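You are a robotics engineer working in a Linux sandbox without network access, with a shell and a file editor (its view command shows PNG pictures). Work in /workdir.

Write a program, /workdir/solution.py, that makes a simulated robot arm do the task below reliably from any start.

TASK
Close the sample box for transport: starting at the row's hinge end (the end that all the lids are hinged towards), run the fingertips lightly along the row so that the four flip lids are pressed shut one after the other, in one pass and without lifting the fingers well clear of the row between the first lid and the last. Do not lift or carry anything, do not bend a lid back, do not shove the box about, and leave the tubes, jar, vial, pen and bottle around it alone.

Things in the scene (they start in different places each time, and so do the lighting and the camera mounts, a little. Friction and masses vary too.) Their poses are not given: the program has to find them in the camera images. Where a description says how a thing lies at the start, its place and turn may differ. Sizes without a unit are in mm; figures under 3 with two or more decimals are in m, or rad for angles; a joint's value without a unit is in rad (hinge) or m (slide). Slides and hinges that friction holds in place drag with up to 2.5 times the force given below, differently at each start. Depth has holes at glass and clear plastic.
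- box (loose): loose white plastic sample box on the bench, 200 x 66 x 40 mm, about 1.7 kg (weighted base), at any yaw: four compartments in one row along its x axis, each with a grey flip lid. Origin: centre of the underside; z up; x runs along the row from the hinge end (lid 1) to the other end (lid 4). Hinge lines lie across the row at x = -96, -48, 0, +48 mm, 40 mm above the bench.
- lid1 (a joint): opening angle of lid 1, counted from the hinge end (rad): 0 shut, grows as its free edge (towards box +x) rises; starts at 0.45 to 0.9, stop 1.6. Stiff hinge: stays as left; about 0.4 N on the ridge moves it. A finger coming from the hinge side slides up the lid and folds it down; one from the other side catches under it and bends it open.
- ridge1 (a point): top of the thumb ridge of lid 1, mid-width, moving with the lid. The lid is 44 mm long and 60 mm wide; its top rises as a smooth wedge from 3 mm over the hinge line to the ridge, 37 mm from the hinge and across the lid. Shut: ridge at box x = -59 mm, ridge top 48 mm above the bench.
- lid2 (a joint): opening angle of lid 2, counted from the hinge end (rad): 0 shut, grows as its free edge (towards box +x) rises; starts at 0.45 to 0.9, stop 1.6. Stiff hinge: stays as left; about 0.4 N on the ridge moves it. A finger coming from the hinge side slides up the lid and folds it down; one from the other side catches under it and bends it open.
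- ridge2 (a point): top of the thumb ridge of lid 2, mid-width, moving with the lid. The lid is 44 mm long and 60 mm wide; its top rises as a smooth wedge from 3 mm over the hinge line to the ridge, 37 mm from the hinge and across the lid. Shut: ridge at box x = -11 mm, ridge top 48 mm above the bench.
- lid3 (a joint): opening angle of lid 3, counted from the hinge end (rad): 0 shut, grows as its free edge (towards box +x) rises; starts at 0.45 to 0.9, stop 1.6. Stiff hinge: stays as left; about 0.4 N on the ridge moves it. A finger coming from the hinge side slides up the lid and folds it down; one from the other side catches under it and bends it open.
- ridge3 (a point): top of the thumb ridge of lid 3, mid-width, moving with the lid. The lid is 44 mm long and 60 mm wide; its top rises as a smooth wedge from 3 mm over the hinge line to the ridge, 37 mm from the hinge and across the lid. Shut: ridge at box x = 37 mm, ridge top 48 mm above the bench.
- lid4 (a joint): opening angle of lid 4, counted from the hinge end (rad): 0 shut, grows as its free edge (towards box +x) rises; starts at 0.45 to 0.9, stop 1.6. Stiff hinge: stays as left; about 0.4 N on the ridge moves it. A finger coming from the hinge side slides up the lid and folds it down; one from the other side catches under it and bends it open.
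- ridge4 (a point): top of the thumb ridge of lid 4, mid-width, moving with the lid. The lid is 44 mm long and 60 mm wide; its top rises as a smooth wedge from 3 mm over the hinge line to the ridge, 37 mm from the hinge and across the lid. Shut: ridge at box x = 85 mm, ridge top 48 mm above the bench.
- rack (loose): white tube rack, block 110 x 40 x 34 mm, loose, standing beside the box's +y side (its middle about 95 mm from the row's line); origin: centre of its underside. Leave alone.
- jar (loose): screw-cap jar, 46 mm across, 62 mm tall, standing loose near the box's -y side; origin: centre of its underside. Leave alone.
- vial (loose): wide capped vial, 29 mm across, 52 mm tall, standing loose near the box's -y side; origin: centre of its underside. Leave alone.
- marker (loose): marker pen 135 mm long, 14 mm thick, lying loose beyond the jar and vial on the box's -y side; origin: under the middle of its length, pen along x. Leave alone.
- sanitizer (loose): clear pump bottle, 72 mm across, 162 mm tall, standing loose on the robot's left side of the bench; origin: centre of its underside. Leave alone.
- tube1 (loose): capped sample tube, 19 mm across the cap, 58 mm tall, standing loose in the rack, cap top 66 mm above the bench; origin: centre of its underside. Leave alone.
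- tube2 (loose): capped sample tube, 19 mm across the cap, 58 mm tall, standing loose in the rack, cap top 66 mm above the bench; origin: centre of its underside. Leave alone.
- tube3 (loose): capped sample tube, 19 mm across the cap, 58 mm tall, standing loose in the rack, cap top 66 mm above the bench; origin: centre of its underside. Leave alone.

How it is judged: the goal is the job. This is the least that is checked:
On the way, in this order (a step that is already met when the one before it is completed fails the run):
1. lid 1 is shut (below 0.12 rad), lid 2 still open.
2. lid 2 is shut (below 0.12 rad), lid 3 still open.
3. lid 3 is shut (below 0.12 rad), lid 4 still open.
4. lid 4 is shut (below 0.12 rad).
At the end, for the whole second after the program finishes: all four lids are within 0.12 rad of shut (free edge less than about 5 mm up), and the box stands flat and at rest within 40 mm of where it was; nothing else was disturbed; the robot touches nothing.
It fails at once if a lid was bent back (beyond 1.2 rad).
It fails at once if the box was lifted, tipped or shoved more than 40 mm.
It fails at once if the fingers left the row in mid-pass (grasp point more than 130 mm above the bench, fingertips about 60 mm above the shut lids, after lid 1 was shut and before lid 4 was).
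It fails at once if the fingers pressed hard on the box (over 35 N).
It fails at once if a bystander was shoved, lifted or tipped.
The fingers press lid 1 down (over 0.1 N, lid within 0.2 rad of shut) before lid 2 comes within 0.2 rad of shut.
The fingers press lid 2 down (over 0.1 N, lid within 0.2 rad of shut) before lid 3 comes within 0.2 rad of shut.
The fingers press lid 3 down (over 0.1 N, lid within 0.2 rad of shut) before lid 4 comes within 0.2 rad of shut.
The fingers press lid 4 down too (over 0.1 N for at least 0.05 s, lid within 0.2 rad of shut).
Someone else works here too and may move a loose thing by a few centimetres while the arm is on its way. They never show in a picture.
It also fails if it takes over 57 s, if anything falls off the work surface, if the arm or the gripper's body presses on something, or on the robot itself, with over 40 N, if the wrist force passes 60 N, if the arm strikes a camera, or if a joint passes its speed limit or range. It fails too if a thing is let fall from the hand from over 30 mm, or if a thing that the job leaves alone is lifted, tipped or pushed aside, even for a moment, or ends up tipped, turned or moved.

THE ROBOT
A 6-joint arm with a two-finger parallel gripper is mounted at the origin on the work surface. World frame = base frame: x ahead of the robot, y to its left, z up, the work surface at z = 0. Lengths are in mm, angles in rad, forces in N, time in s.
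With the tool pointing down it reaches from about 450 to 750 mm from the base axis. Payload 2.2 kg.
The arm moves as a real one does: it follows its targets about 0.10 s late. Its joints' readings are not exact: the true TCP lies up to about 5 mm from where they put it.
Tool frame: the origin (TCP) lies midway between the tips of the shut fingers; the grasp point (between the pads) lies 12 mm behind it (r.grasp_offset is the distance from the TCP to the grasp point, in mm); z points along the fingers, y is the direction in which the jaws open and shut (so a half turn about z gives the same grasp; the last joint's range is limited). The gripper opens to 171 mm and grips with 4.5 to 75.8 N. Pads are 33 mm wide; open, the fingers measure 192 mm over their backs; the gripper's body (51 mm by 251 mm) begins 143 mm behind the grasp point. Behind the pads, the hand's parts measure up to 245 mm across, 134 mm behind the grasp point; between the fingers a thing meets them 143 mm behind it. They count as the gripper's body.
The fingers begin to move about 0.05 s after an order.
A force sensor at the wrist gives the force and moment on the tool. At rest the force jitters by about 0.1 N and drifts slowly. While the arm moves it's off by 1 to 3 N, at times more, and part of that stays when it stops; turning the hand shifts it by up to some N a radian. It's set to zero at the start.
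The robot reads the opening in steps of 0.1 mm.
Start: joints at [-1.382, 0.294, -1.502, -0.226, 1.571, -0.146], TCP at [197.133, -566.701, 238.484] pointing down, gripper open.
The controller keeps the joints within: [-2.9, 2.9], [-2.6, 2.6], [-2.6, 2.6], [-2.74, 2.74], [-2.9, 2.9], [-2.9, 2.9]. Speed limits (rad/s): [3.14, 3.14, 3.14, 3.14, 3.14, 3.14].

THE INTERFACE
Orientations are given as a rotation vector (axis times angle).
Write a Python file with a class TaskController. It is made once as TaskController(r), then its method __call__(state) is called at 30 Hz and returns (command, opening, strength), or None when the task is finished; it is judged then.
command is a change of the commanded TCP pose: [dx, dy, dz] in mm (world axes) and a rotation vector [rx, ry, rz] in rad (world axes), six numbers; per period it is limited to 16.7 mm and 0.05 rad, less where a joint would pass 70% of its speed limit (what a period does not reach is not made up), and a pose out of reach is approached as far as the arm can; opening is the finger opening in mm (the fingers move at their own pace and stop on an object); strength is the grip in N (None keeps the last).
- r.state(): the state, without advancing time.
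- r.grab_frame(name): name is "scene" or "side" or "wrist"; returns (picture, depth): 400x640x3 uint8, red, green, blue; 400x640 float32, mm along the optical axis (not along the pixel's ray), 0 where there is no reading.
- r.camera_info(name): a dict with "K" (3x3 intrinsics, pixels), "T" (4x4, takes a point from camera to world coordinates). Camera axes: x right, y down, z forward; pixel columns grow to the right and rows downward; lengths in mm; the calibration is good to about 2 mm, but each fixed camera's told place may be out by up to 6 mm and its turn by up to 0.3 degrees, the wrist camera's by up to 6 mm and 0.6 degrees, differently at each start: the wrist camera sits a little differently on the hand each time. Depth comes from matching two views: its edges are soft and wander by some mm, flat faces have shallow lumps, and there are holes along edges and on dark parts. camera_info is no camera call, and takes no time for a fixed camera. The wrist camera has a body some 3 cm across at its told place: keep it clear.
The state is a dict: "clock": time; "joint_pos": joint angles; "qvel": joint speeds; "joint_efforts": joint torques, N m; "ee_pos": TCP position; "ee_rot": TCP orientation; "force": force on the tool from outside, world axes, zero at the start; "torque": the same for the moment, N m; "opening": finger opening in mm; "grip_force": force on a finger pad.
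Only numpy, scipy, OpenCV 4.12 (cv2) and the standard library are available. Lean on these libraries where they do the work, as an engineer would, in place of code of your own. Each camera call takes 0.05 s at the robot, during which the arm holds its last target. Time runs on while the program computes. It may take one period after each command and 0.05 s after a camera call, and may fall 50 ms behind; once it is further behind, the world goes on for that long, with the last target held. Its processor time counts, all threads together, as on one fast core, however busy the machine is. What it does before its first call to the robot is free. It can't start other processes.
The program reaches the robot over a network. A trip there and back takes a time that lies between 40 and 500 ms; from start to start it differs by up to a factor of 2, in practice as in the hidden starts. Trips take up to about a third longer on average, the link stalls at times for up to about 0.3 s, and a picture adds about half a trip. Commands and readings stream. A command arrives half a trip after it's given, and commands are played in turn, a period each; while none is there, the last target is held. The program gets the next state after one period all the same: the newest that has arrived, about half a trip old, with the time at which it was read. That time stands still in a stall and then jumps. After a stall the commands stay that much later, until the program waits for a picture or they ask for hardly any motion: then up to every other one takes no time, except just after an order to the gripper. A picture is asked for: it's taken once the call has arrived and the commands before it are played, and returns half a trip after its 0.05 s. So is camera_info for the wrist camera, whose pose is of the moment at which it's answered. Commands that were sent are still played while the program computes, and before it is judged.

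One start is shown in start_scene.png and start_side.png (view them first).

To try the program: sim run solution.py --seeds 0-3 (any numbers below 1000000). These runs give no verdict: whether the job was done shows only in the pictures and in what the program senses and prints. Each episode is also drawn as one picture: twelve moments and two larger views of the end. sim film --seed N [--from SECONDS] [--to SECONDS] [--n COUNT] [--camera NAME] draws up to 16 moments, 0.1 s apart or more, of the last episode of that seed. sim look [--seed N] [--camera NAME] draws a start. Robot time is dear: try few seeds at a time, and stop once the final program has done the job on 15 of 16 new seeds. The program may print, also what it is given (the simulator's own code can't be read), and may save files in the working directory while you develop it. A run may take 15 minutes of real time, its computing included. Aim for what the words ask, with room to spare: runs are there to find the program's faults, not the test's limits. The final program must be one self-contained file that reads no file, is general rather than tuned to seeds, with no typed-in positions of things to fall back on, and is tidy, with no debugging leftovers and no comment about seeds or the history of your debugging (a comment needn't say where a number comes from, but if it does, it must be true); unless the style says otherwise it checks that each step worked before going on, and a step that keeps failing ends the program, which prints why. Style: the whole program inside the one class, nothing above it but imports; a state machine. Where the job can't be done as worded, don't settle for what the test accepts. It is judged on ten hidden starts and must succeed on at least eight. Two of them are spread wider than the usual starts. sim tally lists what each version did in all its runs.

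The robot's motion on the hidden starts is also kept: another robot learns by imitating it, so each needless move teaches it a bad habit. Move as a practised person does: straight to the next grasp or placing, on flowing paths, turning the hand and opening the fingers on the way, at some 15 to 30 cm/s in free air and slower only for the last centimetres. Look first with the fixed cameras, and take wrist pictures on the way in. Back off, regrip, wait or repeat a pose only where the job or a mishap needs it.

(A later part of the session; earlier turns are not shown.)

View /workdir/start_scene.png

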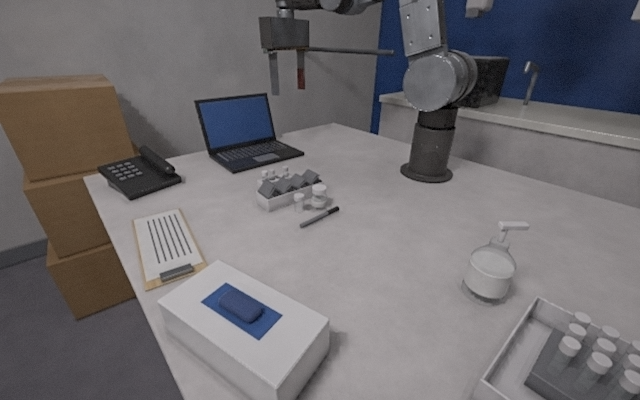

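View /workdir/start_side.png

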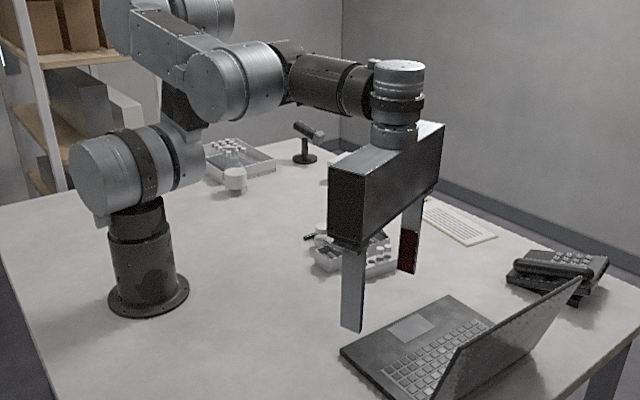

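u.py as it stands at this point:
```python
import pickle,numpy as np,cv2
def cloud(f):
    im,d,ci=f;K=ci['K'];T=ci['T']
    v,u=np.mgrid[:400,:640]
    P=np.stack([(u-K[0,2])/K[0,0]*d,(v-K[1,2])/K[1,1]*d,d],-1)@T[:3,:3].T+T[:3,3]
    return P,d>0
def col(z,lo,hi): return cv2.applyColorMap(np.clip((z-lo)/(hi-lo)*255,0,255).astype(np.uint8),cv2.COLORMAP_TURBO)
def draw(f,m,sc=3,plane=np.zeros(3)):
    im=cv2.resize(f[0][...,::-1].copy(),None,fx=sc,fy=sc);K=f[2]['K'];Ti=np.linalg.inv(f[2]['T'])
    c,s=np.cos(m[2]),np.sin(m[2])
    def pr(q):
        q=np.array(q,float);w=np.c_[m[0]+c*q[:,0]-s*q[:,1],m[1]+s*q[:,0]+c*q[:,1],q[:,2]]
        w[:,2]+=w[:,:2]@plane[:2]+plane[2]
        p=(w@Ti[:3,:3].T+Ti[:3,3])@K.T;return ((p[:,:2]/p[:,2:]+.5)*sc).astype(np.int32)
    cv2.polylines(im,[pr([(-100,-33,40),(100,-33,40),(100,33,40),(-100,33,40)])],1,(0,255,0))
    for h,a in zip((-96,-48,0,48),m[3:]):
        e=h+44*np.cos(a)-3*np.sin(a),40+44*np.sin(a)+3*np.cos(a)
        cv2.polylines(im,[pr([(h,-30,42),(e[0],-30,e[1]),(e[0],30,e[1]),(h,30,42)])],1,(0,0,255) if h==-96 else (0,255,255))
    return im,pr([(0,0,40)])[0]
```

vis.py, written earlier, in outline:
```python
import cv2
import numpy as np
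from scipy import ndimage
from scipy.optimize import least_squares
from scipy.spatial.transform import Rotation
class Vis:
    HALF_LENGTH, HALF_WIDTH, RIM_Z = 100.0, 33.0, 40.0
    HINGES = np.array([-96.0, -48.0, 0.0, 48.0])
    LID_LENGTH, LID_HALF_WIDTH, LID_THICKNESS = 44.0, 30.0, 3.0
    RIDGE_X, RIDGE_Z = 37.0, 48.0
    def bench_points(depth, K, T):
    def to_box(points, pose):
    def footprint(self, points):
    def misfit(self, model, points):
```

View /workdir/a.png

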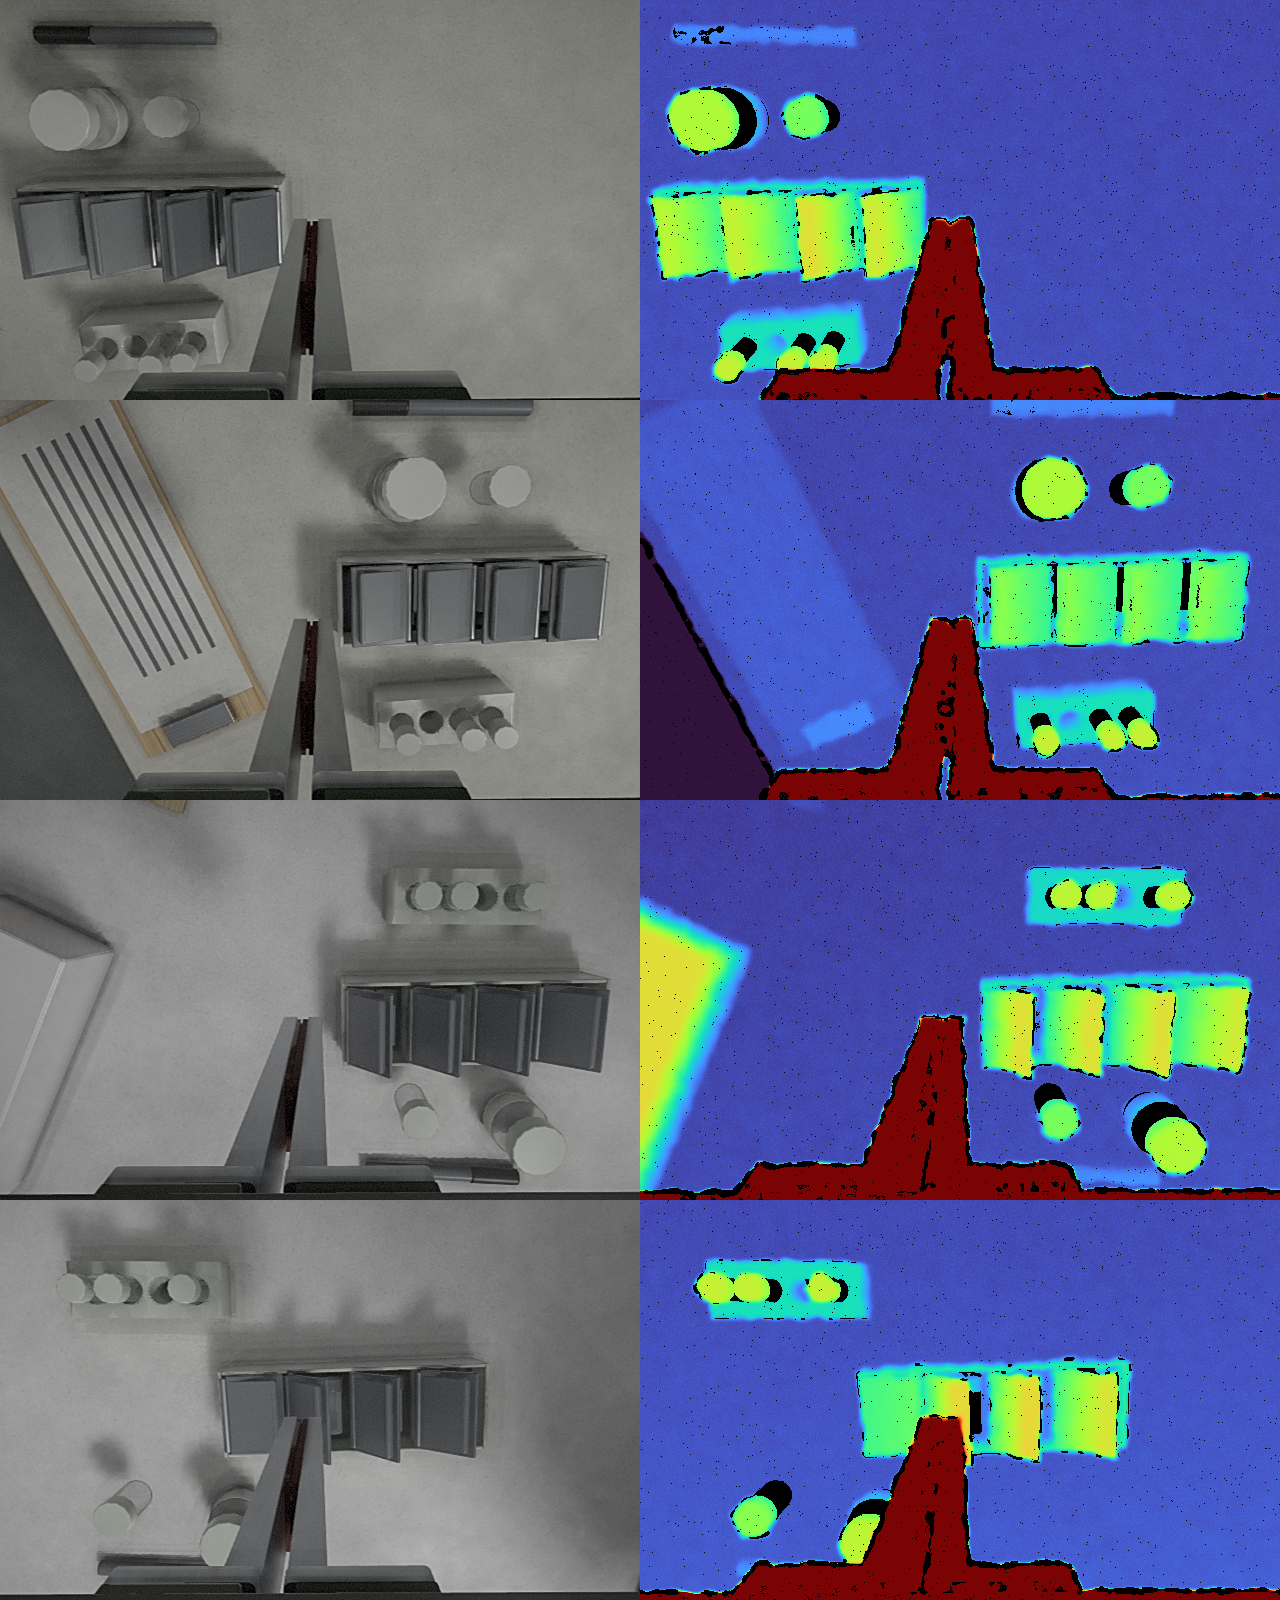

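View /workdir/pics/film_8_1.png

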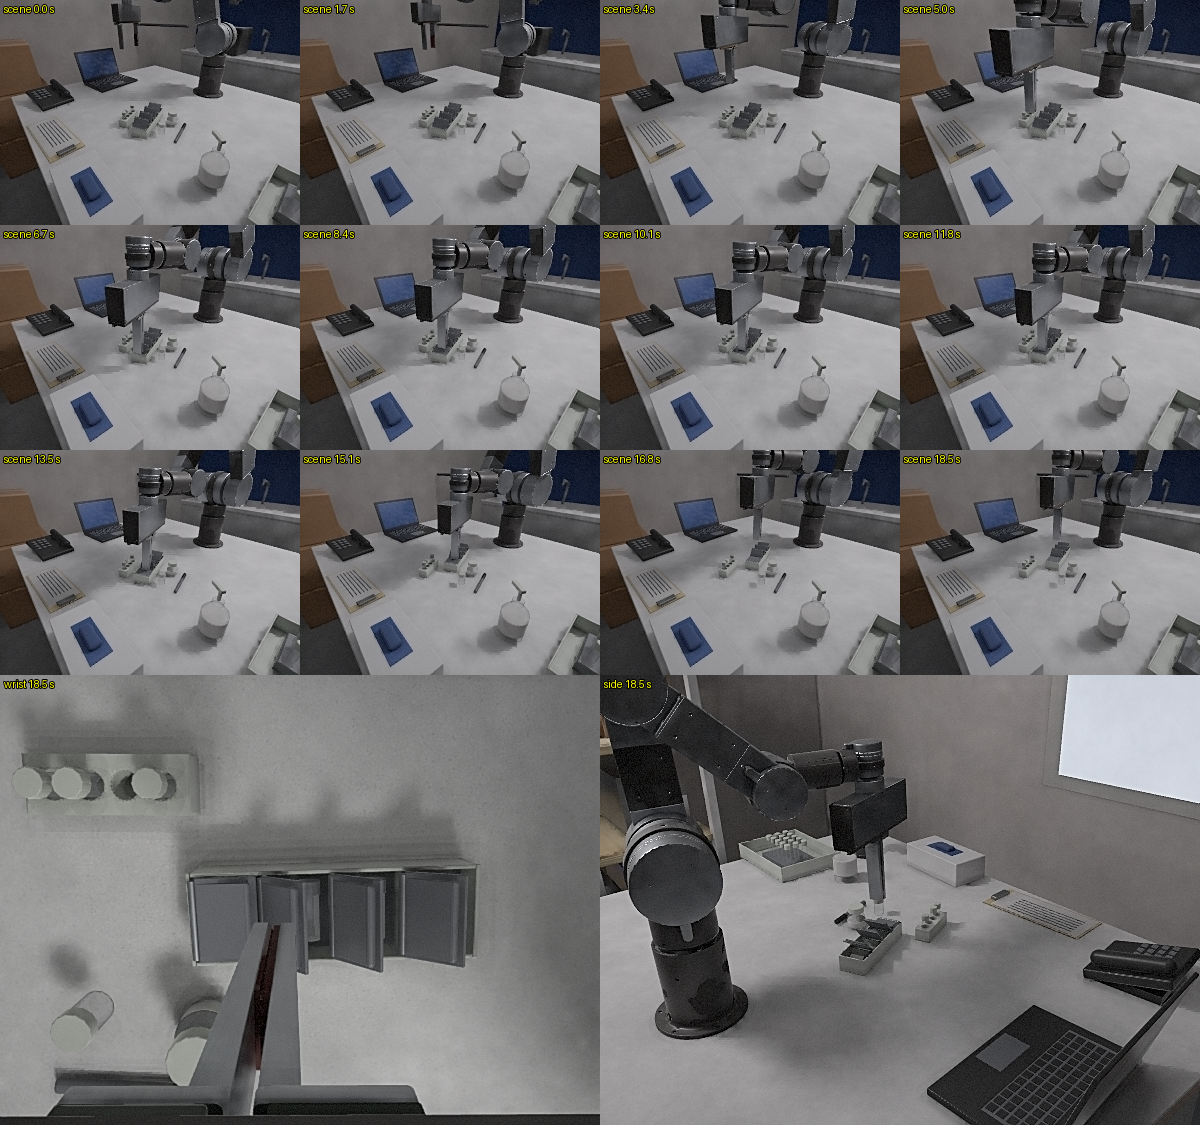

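```bash
cd /workdir; cat > t3.py <<'E'
from u import *;from vis import *
rows=[]
for k in (615,535):
    log,fr,m=pickle.load(open(f'd/e{k}.pkl','rb'))
    for n in('w1',):
        f=fr[n];P,mk=cloud(f[:3]);st=f[4];Q=Rotation.from_rotvec(st['ee_rot']).inv().apply((P-st['ee_pos']).reshape(-1,3)).reshape(P.shape)
        q=Q[mk&(Q[...,2]<25)]
        ims=[]
        for a in(0,1):
            im=np.zeros((800,520,3),np.uint8)
            for g in range(-200,200,10):
                cv2.line(im,(260+g*4,0),(260+g*4,800),(60,60,60) if g else (0,0,200));cv2.line(im,(0,720+g*4),(520,720+g*4),(60,60,60) if g else (0,0,200))
            im[np.clip(720+q[:,2]*4,0,799).astype(int),np.clip(260+q[:,a]*4,0,519).astype(int)]=255;ims.append(im)
        ims.append(cv2.resize(f[0][200:400,210:410,::-1],None,fx=4,fy=4,interpolation=cv2.INTER_CUBIC))
        rows.append(np.hstack(ims))
cv2.imwrite('a.png',np.vstack(rows))
E
python3 t3.py
```

View /workdir/a.png

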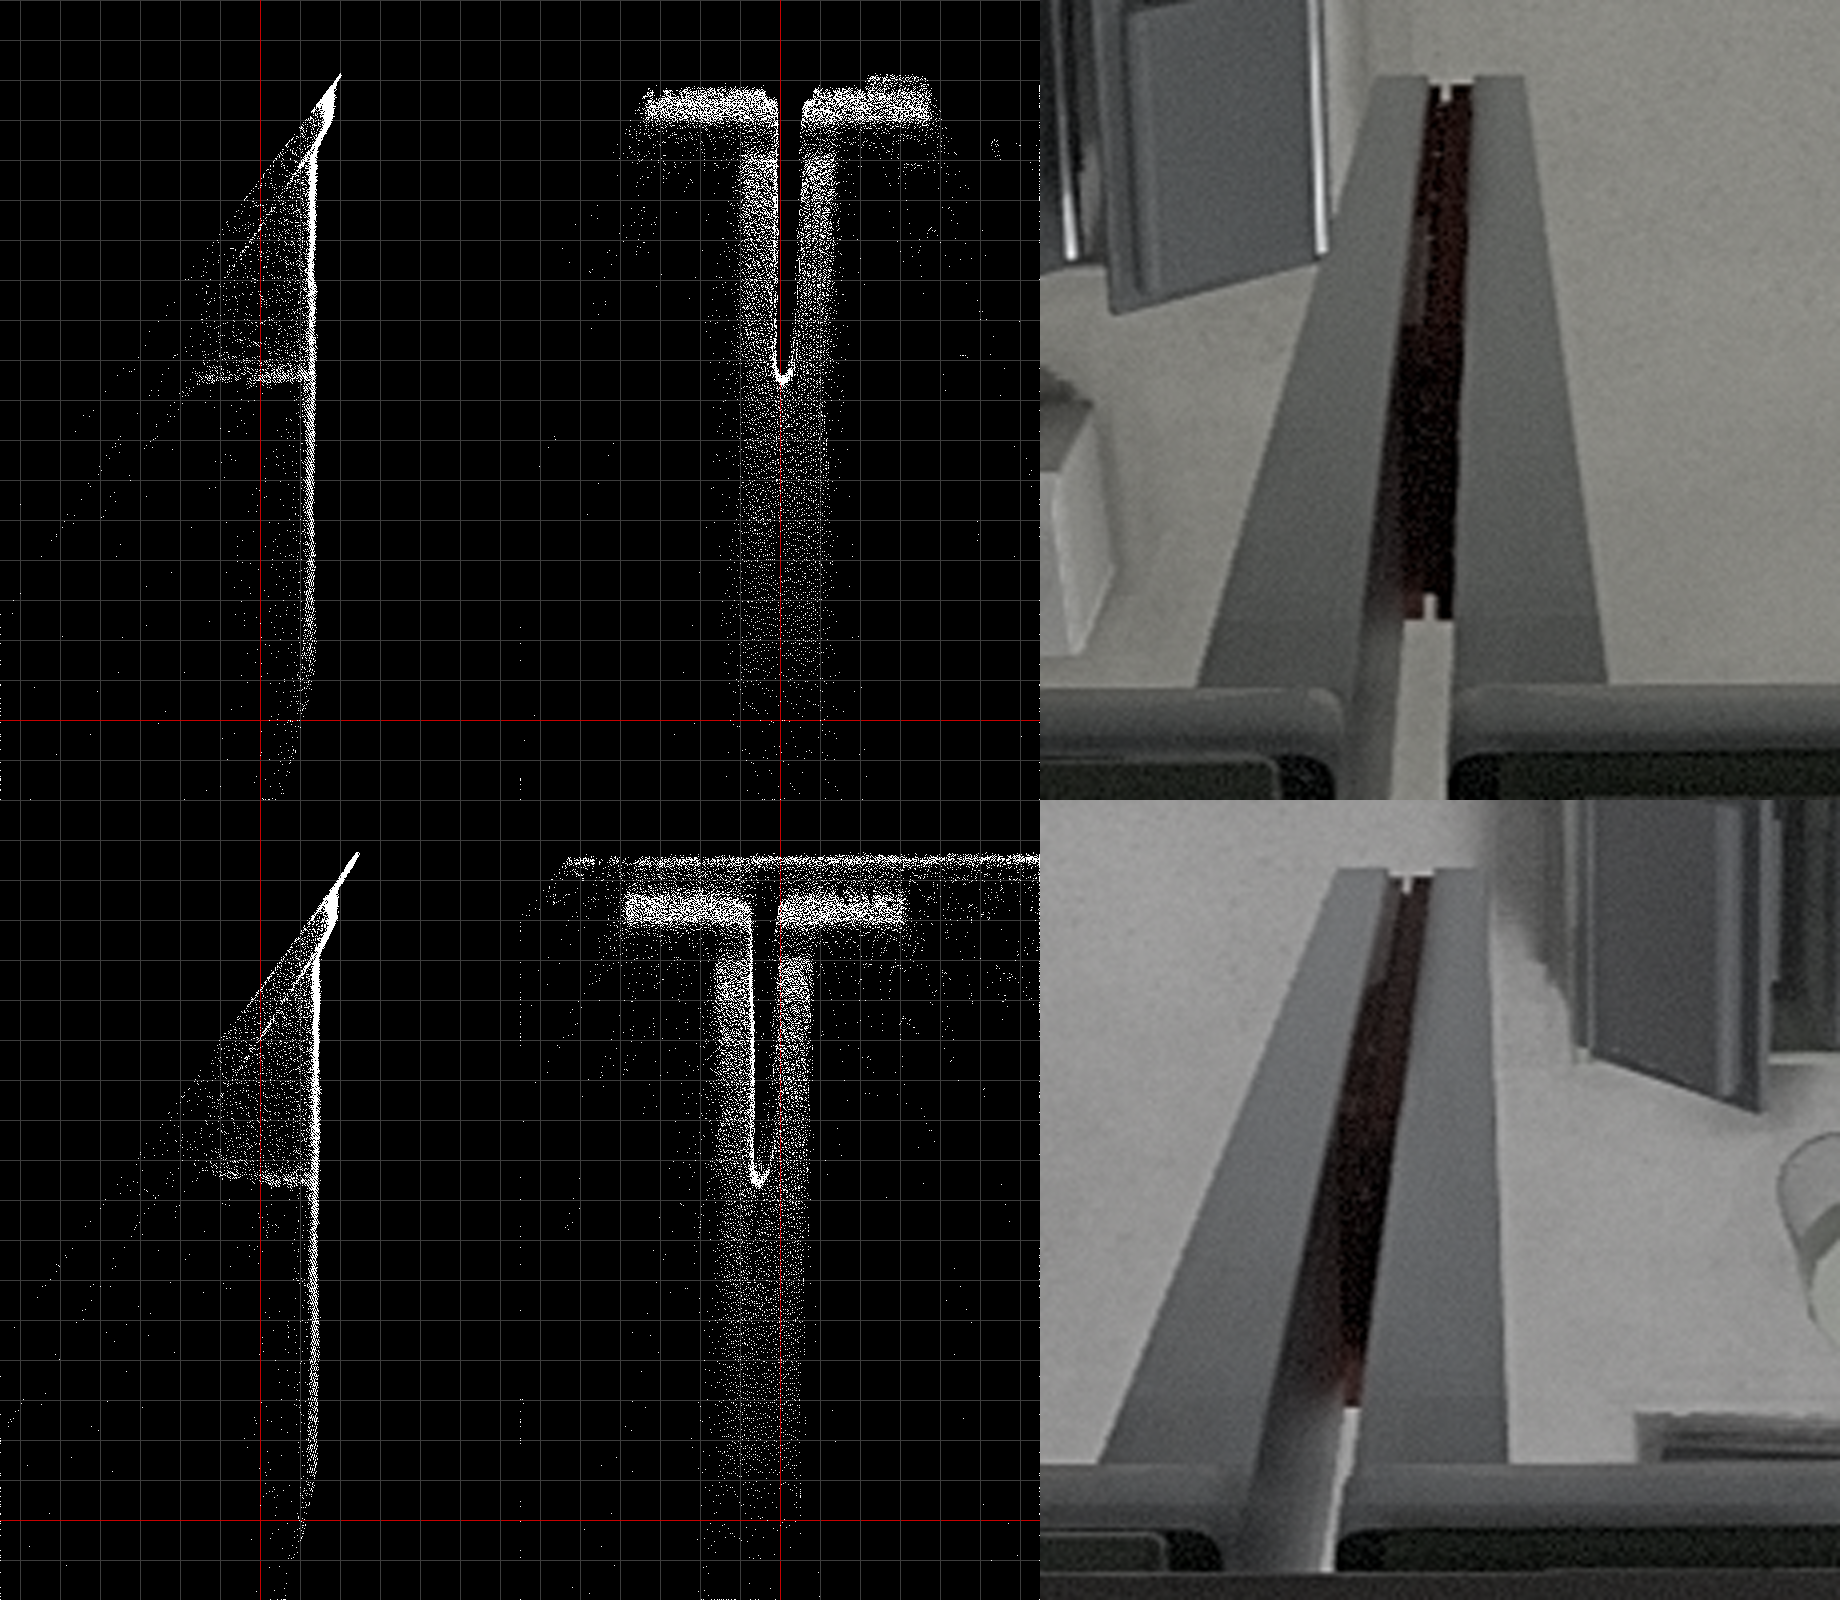

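```bash
cd /workdir; cat >> u.py <<'E'
def prof(x,y,z,m):
    im=np.zeros((400,1800,3),np.uint8);k=(abs(y)<20)&(abs(x)<112)&(z>32)&(z<81.9)
    f=lambda x,z:(np.int32(900+8*np.asarray(x)),np.int32((82-np.asarray(z))*8))
    for h,a in zip((-96,-48,0,48),m[3:]):
        for aa,c in((0,(0,120,0)),(a,(0,0,255))):
            u=np.array([0,0,37,44,44.]);w=np.array([0,3,8,3,0.])
            cv2.polylines(im,[np.stack(f(h+u*np.cos(aa)-w*np.sin(aa),40+u*np.sin(aa)+w*np.cos(aa)),1)],1,c)
    a,b=f(x[k],z[k]);im[b,a]=255;return im
E
cat > t4.py <<'E'
from u import *;from vis import *
V=Vis();rows=[]
for k in (615,535):
    log,fr,m=pickle.load(open(f'd/e{k}.pkl','rb'))
    for n in('w1','w2'):
        f=fr[n];p,pl=V.bench_points(f[1],f[2]['K'],f[2]['T'])
        c,mm=V.fit(p,m[:3] if (k,n)!=(535,'w2') else [409,-33,3.6],.2 if n=='w2' else .68);print(c,mm)
        rows.append(prof(*V.to_box(p,mm),mm))
cv2.imwrite('a.png',np.vstack(rows))
E
python3 t4.py
```

View /workdir/a.png

```text
1.5076822014690618 [ 6.18100970e+02 -8.26635478e+01  5.92851343e+00  5.21616903e-01
  6.52858181e-01  6.32312642e-01  5.72861835e-01]
0.6917892808743955 [ 6.18034511e+02 -8.60452545e+01  5.93157883e+00  1.31058652e-01
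  1.26045125e-01  1.16937080e-01  1.15490856e-01]
1.5375296766859172 [538.77822514  30.5369147    3.59864159   0.68734111   0.67967784
   0.6900004    0.72645   ]
1.0413533728559705 [ 4.08918948e+02 -3.31527874e+01  3.60455431e+00  1.99108196e-01
  6.92857115e-01  7.36308142e-01  5.68033720e-01]
```

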